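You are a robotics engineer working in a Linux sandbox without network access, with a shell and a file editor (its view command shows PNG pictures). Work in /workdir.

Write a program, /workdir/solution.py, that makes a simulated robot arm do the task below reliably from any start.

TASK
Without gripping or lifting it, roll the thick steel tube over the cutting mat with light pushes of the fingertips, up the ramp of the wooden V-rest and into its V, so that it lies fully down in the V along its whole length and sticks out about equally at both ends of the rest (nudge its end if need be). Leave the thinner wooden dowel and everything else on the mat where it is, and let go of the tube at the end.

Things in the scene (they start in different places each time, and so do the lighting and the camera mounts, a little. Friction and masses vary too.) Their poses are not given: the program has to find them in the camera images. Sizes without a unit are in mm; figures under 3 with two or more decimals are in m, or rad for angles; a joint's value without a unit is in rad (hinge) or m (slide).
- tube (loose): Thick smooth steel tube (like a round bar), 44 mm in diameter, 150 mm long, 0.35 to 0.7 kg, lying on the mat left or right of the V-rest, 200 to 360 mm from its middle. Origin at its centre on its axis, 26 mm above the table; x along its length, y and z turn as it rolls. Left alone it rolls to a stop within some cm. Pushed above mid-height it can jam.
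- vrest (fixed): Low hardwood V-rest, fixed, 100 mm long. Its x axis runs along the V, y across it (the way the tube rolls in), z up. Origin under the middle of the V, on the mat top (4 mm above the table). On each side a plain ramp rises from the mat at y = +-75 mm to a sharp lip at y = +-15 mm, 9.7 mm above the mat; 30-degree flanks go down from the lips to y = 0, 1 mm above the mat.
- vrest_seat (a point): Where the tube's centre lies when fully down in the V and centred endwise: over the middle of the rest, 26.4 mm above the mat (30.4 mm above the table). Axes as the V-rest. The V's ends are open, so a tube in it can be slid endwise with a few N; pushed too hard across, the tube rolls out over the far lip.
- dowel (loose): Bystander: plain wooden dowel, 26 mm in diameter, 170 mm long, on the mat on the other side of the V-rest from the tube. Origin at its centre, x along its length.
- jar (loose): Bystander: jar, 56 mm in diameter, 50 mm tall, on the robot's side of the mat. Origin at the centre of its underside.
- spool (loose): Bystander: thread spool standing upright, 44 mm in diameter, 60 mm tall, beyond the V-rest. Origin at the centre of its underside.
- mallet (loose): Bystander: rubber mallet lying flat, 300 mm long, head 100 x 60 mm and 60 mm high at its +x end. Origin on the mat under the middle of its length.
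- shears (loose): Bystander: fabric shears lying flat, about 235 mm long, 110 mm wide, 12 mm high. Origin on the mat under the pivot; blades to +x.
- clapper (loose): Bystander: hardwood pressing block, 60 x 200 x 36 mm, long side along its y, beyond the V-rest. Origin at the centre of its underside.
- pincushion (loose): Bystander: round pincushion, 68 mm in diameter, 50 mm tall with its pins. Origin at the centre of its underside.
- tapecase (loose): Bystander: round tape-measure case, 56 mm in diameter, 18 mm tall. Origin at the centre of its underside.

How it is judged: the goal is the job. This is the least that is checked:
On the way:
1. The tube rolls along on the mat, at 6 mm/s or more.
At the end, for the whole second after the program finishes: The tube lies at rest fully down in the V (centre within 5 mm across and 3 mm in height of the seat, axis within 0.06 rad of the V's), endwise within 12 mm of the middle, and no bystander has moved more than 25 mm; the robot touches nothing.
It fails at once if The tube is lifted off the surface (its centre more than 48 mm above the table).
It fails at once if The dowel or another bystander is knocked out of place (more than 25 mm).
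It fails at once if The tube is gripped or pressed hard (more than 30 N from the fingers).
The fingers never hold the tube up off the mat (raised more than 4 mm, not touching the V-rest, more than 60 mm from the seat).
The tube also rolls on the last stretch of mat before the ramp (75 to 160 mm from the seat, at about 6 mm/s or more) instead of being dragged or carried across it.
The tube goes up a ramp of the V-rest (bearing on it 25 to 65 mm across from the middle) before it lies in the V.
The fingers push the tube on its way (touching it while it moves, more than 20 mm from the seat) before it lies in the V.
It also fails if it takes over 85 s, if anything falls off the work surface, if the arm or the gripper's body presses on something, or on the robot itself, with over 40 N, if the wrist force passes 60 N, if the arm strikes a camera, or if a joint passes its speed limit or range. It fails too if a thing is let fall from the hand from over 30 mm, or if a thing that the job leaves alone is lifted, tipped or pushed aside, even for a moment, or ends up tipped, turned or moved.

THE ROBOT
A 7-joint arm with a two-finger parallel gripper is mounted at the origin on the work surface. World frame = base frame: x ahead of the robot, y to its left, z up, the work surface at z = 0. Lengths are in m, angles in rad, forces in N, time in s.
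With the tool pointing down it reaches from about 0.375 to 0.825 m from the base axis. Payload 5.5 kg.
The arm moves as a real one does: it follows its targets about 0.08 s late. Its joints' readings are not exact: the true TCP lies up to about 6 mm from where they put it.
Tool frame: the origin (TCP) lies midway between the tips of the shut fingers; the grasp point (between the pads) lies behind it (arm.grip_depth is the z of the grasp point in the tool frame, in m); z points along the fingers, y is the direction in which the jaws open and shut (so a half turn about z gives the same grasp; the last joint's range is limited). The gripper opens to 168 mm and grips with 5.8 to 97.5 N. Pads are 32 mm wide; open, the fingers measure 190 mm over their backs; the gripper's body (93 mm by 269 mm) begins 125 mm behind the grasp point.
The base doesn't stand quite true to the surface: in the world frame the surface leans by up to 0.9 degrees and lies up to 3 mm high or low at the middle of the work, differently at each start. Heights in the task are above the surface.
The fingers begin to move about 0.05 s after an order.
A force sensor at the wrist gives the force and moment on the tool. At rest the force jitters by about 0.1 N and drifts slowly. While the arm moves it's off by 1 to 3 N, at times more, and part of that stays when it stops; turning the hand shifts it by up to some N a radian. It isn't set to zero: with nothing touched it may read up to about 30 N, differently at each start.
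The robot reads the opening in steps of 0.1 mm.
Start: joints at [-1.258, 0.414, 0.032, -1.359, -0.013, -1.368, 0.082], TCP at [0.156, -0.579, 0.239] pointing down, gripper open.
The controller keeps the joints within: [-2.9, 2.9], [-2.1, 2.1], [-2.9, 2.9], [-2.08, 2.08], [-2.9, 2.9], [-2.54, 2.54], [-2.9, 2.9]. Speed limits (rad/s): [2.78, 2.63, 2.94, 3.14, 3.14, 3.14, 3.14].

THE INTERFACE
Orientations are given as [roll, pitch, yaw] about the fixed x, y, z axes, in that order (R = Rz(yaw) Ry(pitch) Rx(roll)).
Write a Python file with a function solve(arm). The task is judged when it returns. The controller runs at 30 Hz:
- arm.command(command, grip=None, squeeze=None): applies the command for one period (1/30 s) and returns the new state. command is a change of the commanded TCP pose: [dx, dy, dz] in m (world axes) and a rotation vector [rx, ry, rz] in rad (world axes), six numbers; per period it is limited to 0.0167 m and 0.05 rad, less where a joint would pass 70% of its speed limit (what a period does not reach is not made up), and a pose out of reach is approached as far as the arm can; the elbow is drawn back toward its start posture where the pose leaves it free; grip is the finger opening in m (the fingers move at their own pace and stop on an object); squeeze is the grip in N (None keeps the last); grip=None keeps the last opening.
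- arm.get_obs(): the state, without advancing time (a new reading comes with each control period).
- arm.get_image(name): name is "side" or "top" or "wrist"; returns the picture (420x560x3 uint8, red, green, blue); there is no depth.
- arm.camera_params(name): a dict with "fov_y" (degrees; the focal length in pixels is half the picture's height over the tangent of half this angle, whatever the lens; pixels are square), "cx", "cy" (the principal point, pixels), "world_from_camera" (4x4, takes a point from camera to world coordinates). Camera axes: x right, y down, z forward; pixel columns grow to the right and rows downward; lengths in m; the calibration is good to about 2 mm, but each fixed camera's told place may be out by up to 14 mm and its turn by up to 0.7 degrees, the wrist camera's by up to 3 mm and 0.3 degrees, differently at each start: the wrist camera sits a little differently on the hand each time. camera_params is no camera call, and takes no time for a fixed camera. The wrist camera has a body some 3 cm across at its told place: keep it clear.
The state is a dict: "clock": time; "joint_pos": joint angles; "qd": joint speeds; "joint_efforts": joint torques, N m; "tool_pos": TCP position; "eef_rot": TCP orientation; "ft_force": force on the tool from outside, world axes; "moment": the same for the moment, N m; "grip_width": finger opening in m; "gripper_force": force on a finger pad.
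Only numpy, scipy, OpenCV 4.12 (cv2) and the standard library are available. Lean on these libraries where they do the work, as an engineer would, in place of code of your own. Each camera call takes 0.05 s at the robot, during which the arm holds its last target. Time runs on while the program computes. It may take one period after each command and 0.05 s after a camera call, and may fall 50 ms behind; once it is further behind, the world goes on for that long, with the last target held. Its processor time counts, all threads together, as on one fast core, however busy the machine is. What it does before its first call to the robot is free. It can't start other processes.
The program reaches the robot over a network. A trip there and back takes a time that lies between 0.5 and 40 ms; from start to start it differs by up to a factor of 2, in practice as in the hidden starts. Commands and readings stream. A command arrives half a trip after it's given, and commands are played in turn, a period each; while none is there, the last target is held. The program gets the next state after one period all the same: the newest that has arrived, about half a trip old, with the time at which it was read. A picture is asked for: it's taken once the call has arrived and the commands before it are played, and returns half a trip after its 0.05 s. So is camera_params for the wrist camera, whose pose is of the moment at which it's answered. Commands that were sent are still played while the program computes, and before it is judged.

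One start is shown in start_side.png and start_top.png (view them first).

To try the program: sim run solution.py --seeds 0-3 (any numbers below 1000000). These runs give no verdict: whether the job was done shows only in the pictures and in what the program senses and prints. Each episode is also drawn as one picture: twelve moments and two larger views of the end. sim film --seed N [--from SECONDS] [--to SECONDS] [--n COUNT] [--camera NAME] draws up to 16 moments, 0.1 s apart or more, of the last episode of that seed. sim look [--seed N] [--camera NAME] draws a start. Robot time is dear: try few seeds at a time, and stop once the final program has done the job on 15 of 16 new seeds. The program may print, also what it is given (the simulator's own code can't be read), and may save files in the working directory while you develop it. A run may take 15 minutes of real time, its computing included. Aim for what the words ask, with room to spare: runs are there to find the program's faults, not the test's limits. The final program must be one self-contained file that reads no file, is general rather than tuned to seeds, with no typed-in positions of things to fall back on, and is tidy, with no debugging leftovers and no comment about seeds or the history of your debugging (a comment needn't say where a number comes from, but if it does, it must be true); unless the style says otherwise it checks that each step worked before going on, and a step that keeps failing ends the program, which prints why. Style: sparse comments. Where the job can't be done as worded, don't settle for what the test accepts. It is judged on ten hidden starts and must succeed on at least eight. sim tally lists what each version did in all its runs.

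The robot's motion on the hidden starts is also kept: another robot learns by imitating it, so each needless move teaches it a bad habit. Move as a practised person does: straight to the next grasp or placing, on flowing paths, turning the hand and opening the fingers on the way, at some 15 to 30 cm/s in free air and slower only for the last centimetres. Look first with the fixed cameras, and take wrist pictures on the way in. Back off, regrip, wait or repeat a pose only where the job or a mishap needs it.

View /workdir/start_side.png

View /workdir/start_top.png

```bash
cd /workdir; ls -la; sim --help; sim run --help; sim look --help; sim film --help; nproc; python3 -V
```

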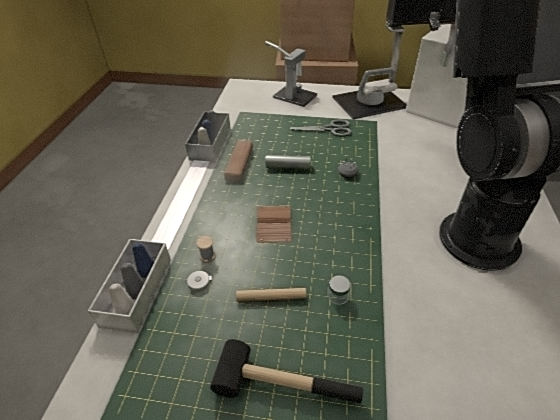

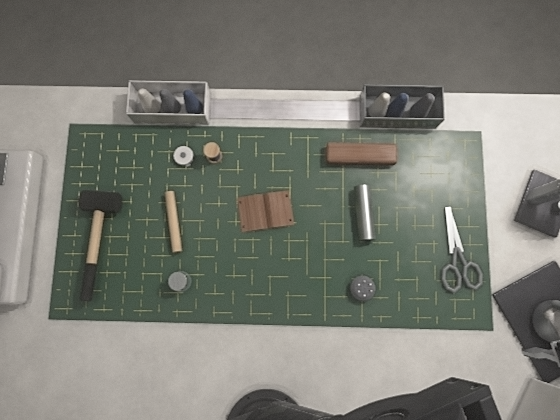

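```text
total 668
drwxr-xr-x  3 agent agent   4096 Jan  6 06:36 .
drwxr-xr-x 23 root  root    4096 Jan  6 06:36 ..
drwxr-xr-x  2 agent agent   4096 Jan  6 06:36 pics
-rw-r--r--  1 agent agent 363070 Jan  1  1970 start_side.png
-rw-r--r--  1 agent agent 306196 Jan  1  1970 start_top.png
usage: sim [-h] {run,look,film,tally} ...

positional arguments:
  {run,look,film,tally}

options:
  -h, --help            show this help message and exit
usage: sim run [-h] [--seeds SEEDS] [--film] program

positional arguments:
  program

options:
  -h, --help     show this help message and exit
  --seeds SEEDS
  --film
usage: sim look [-h] [--seed SEED] [--camera CAMERA]

options:
  -h, --help       show this help message and exit
  --seed SEED
  --camera CAMERA
usage: sim film [-h] [--seed SEED] [--from START] [--to STOP] [--n N]
                [--camera CAMERA]

options:
  -h, --help       show this help message and exit
  --seed SEED
  --from START
  --to STOP
  --n N
  --camera CAMERA
4
Python 3.13.15
```

```bash
cd /workdir; for s in 0 1 2 3; do sim look --seed $s; done; sim look --seed 0 --camera wrist; ls -la pics; sim tally; python3 -c "import cv2,scipy,numpy;print(cv2.__version__,scipy.__version__,numpy.__version__)"; pip list 2>/dev/null
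```

```text
picture: /workdir/pics/look_1.png
picture: /workdir/pics/look_2.png
picture: /workdir/pics/look_3.png
picture: /workdir/pics/look_4.png
picture: /workdir/pics/look_5.png
total 1756
drwxr-xr-x 2 agent agent   4096 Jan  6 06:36 .
drwxr-xr-x 3 agent agent   4096 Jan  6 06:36 ..
-rw-r--r-- 1 agent agent 362123 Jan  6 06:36 look_1.png
-rw-r--r-- 1 agent agent 370851 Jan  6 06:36 look_2.png
-rw-r--r-- 1 agent agent 362704 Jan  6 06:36 look_3.png
-rw-r--r-- 1 agent agent 364547 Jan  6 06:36 look_4.png
-rw-r--r-- 1 agent agent 317126 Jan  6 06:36 look_5.png
no runs yet
4.12.0 1.16.1 2.3.5
```

View /workdir/pics/look_2.png

View /workdir/pics/look_5.png

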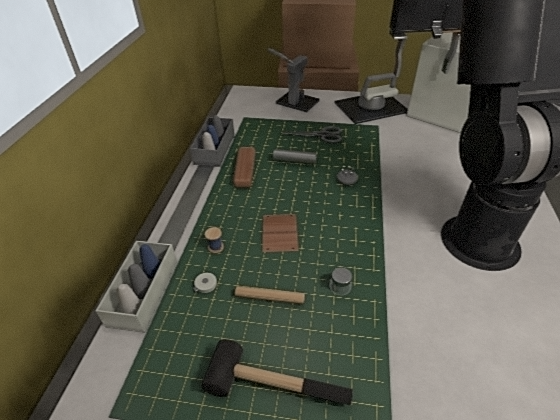

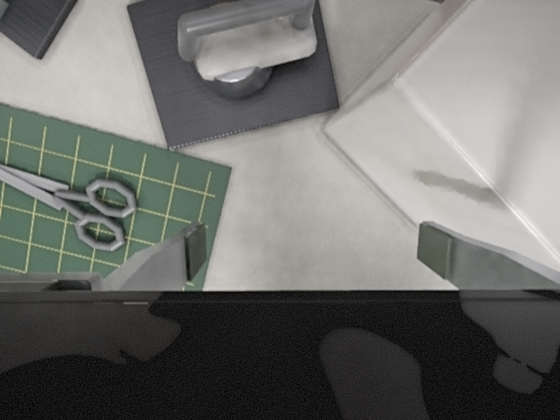

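```bash
cd /workdir; mkdir -p data; cat > probe.py <<'E'
import numpy as np, cv2, pickle, os, time
def solve(arm):
    d={'obs':arm.get_obs()}
    for n in ('top','side','wrist'):
        d[n]=arm.get_image(n); d[n+'_p']=arm.camera_params(n)
    k=len(os.listdir('/workdir/data'))
    pickle.dump(d,open(f'/workdir/data/s_{k}_{time.time_ns()}.pkl','wb'))
    np.set_printoptions(precision=4,suppress=True)
    print(k,d['obs'],getattr(arm,'grip_depth'))
    for n in ('top','side','wrist'): print(n,d[n+'_p'])
E
sim run probe.py --seeds 0-1; ls data
```

```text
seed 0: ran (1.57 s)
  peaks (forces smoothed over 0.04 s; joint_speed as a share of its limit): {'wrist_N': 0.04, 'joint_speed': 0.0}
  printed:
    0 {'clock': 0.0, 'joint_pos': array([-1.2575,  0.4146,  0.0322, -1.3598, -0.0131, -1.3684,  0.0815]), 'qd': array([-0.0021, -0.0008, -0.0016, -0.0005,  0.001 ,  0.0038,  0.0004]), 'joint_efforts': array([ -0.2974, -69.5031,  -3.5716,  29.1564,  -1.7453,   0.0661,
             0.0046]), 'tool_pos': array([ 0.1564, -0.579 ,  0.238 ]), 'eef_rot': array([-3.1416,  0.0009, -1.3069]), 'ft_force': array([  5.9366,  11.5679, -19.3862]), 'moment': array([ 0.3964, -0.0143,  0.1116]), 'gripper_force': 0.0, 'grip_width': 0.167648} -0.0115
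    top {'fov_y': 52.44683752646315, 'cx': 272.02638089866707, 'cy': 214.7415681401524, 'world_from_camera': array([[-0.013 , -0.9858,  0.1676,  0.3806],
           [-0.9999,  0.014 ,  0.0049, -0.0189],
           [-0.0072, -0.1675, -0.9858,  1.1837],
           [ 0.    ,  0.    ,  0.    ,  1.    ]])}
    side {'fov_y': 56.118855641639485, 'cx': 282.8968082209414, 'cy': 209.5178267484444, 'world_from_camera': array([[-0.9826, -0.1398,  0.1226,  0.4272],
           [-0.1849,  0.6666, -0.7221,  0.8163],
           [ 0.0192, -0.7322, -0.6809,  0.8239],
           [ 0.    ,  0.    ,  0.    ,  1.    ]])}
    wrist {'fov_y': 68.30656935394225, 'cx': 282.4787860986994, 'cy': 212.16951276749208, 'world_from_camera': array([[-0.9656, -0.2555, -0.0495,  0.1941],
           [-0.2602,  0.9481,  0.1825, -0.6381],
           [ 0.0004,  0.1891, -0.982 ,  0.4758],
           [ 0.    ,  0.    ,  0.    ,  1.    ]])}
seed 1: ran (1.58 s)
  peaks (forces smoothed over 0.04 s; joint_speed as a share of its limit): {'wrist_N': 0.09, 'joint_speed': 0.0}
  printed:
    1 {'clock': 0.0, 'joint_pos': array([-1.2575,  0.4146,  0.0321, -1.3598, -0.0131, -1.3684,  0.0815]), 'qd': array([-0.0017, -0.0001,  0.0025,  0.0019,  0.0011,  0.0015,  0.0013]), 'joint_efforts': array([  0.8061, -88.9131,  -3.1494,  29.1049,  -1.6504,   0.0405,
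             0.0045]), 'tool_pos': array([ 0.1564, -0.579 ,  0.238 ]), 'eef_rot': array([-3.1416,  0.0009, -1.3069]), 'ft_force': array([  1.7662, -10.9155,  -4.996 ]), 'moment': array([ 0.0301, -0.0159,  0.0348]), 'gripper_force': 0.0, 'grip_width': 0.167648} -0.0115
    top {'fov_y': 52.44683752646315, 'cx': 272.02638089866707, 'cy': 214.7415681401524, 'world_from_camera': array([[-0.0197, -0.9861,  0.1647,  0.3677],
           [-0.9998,  0.0208,  0.0051,  0.0056],
           [-0.0085, -0.1646, -0.9863,  1.1981],
           [ 0.    ,  0.    ,  0.    ,  1.    ]])}
    side {'fov_y': 56.118855641639485, 'cx': 282.8968082209414, 'cy': 209.5178267484444, 'world_from_camera': array([[-0.9888, -0.1009,  0.11  ,  0.4371],
           [-0.1492,  0.6699, -0.7273,  0.8373],
           [-0.0003, -0.7356, -0.6775,  0.8305],
           [ 0.    ,  0.    ,  0.    ,  1.    ]])}
    wrist {'fov_y': 68.30656935394225, 'cx': 282.4787860986994, 'cy': 212.16951276749208, 'world_from_camera': array([[-0.9656, -0.2554, -0.0496,  0.1941],
           [-0.2602,  0.9482,  0.1825, -0.6381],
           [ 0.0004,  0.1891, -0.982 ,  0.4758],
           [ 0.    ,  0.    ,  0.    ,  1.    ]])}
2 run
s_0_1799217406414485334.pkl
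s_1_1799217406525641714.pkl
```

```bash
cd /workdir; sed -i '/print(/d' probe.py; sed -i '/for n in .*print/d' probe.py; sim run probe.py --seeds 2-23 | grep -c ran; cat > mont.py <<'E'
import pickle,glob,cv2,numpy as np
fs=sorted(glob.glob('data/s_*.pkl'),key=lambda f:int(f.split('_')[1]))
D=[pickle.load(open(f,'rb')) for f in fs]
for j in range(0,len(D),12):
  ims=[d['top'][70:360,:,::-1] for d in D[j:j+12]]
  cv2.imwrite(f'pics/m{j//12}.png',np.vstack([np.hstack(ims[i:i+3]) for i in range(0,12,3)]))
E
python3 mont.py; ls data | wc -l
```

View /workdir/pics/m0.png

View /workdir/pics/m1.png

```text
22
24
```

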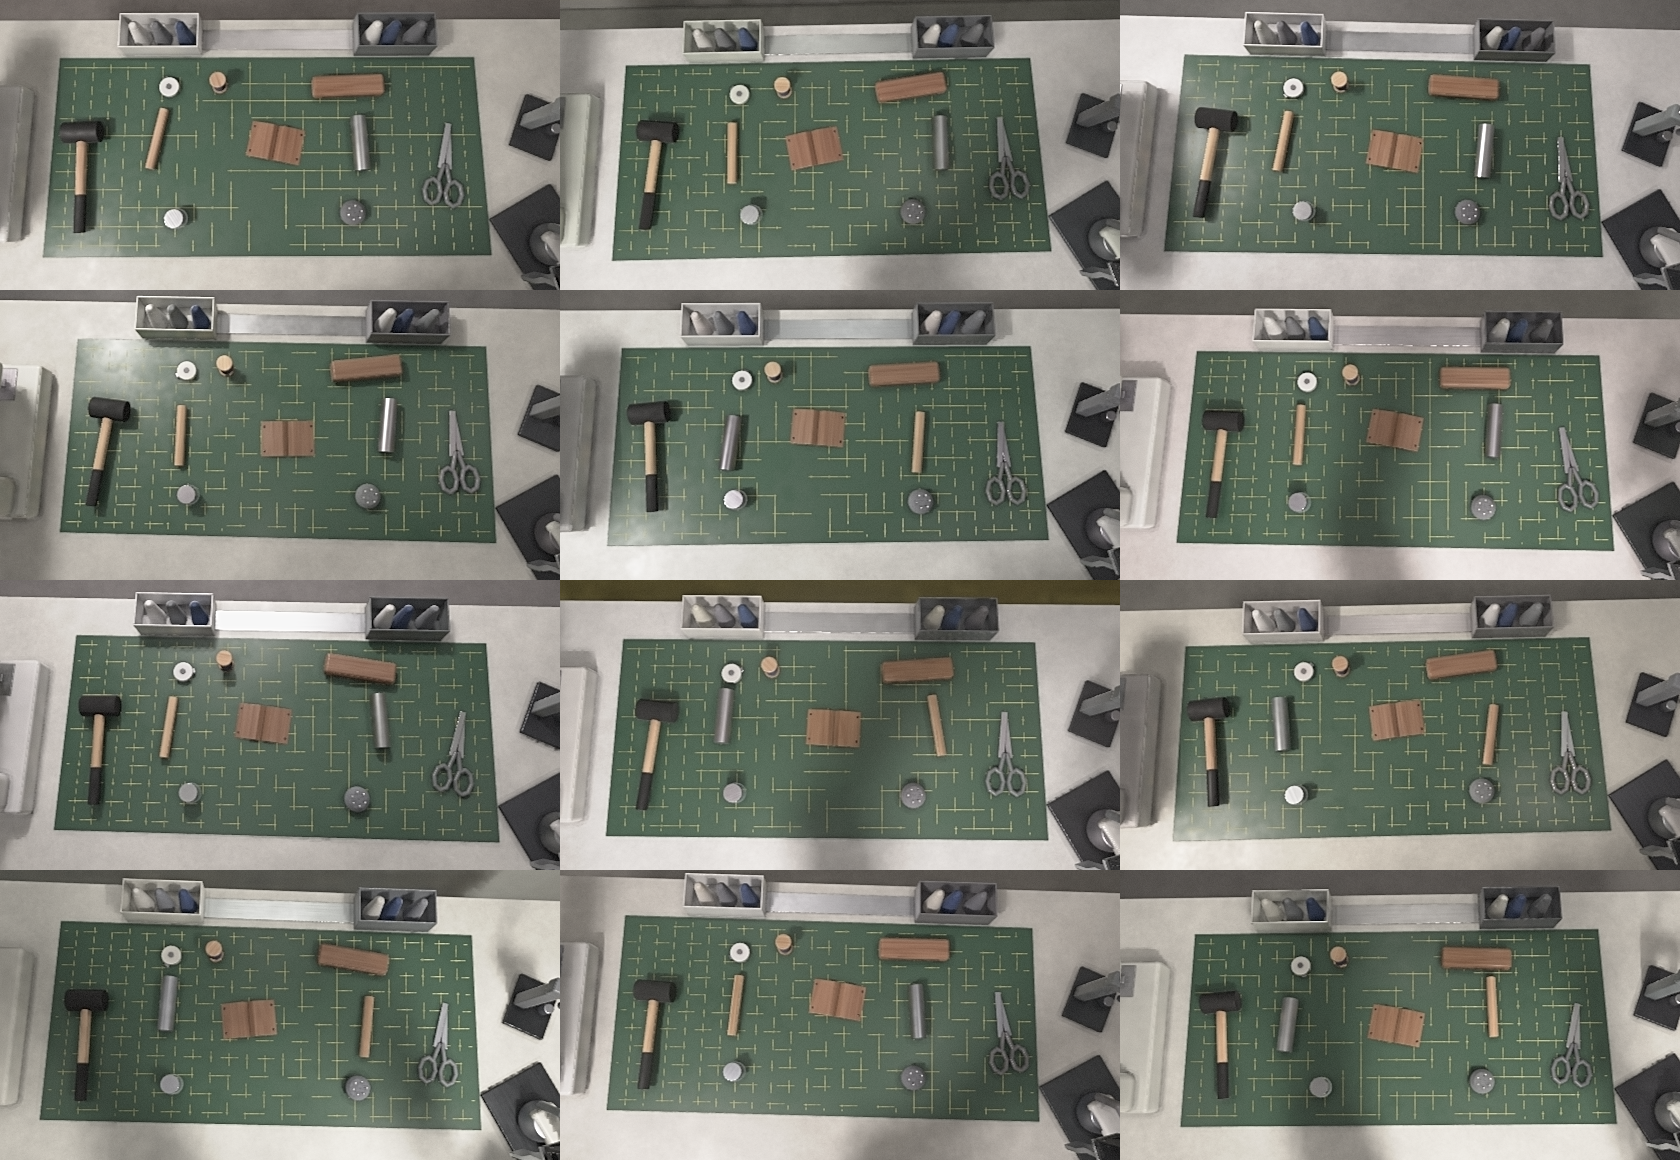

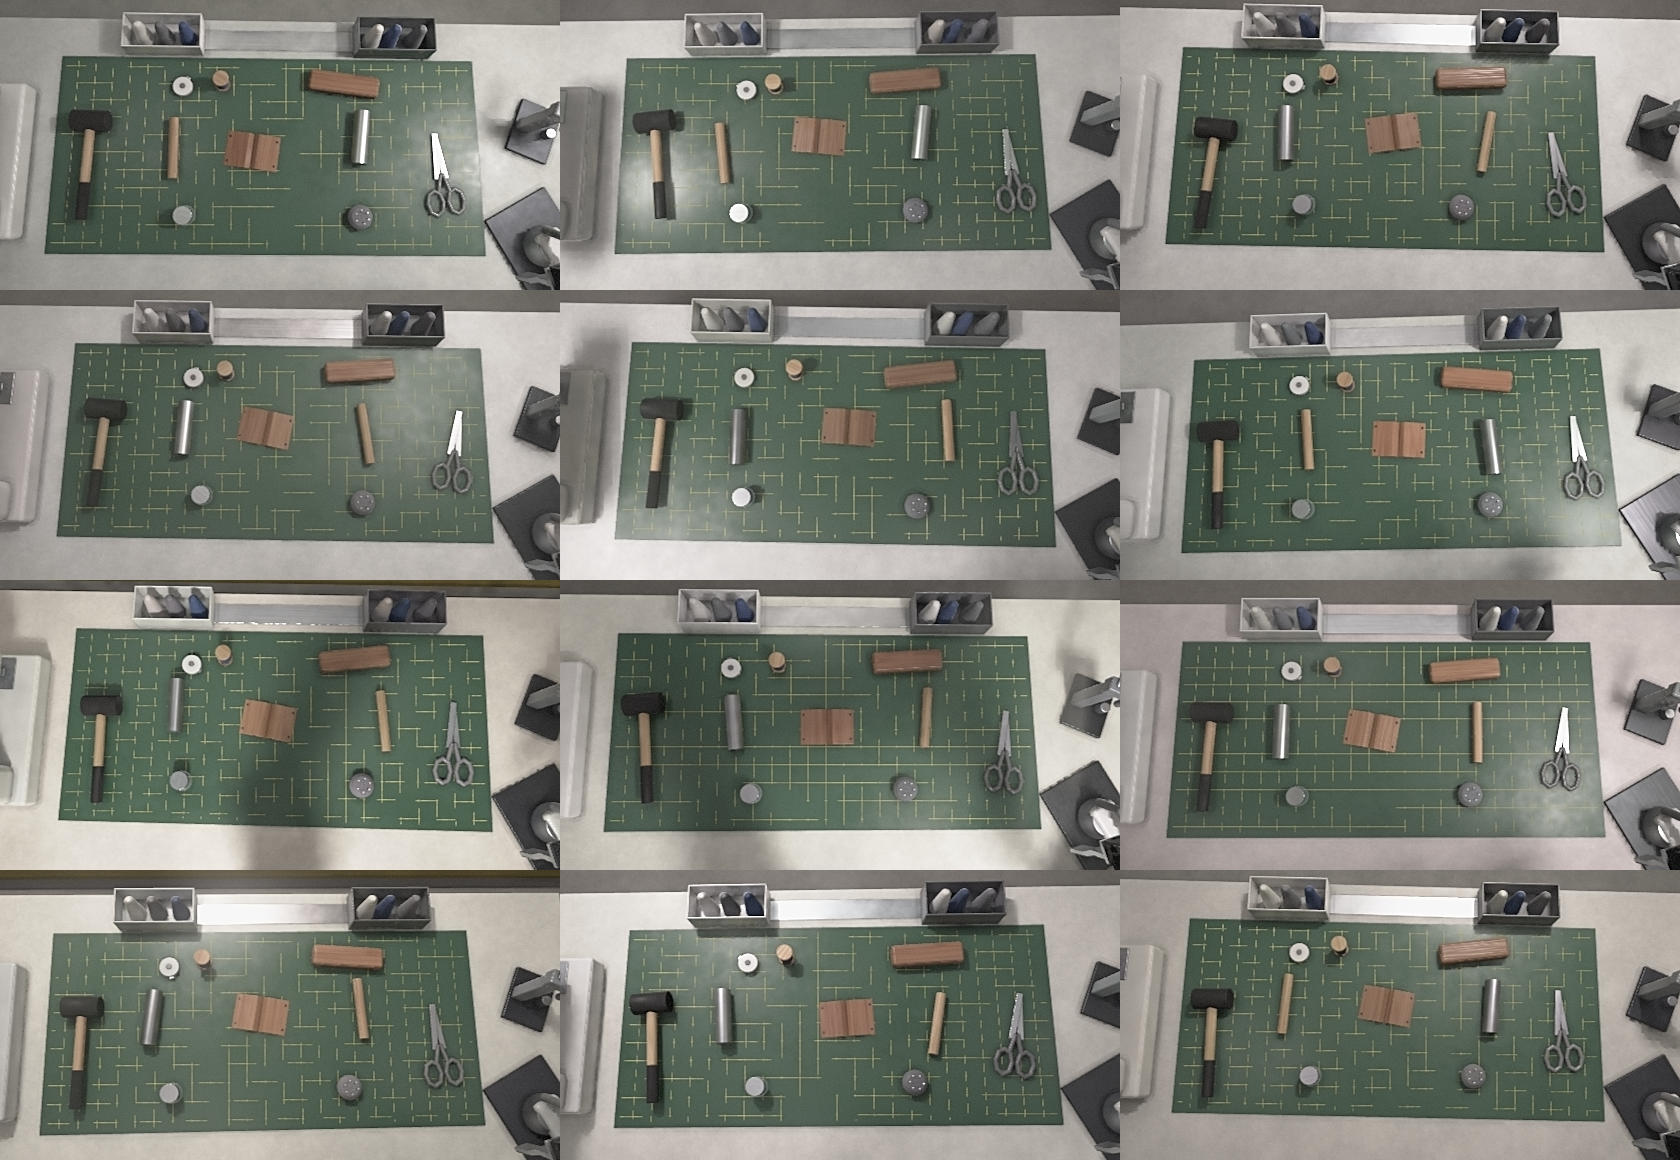

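```bash
cd /workdir; cat > t1.py <<'E'
import pickle,glob,cv2,numpy as np
fs=sorted(glob.glob('data/s_*.pkl'),key=lambda f:int(f.split('_')[1]))
D=[pickle.load(open(f,'rb')) for f in fs]
rows=[]
for k in (2,7,18,15):
    im=D[k]['top'][120:300,60:500].astype(np.float32)
    s=im.sum(2)+15
    g=(im[...,1]-im[...,0])/s
    a=cv2.resize(im[...,::-1].astype(np.uint8),None,fx=2,fy=2,interpolation=cv2.INTER_NEAREST)
    b=cv2.resize(cv2.applyColorMap(np.clip(128+g*900,0,255).astype(np.uint8),cv2.COLORMAP_JET),None,fx=2,fy=2,interpolation=cv2.INTER_NEAREST)
    rows.append(np.hstack([a,b]))
cv2.imwrite('pics/a.png',np.vstack(rows))
E
python3 t1.py
```

View /workdir/pics/a.png

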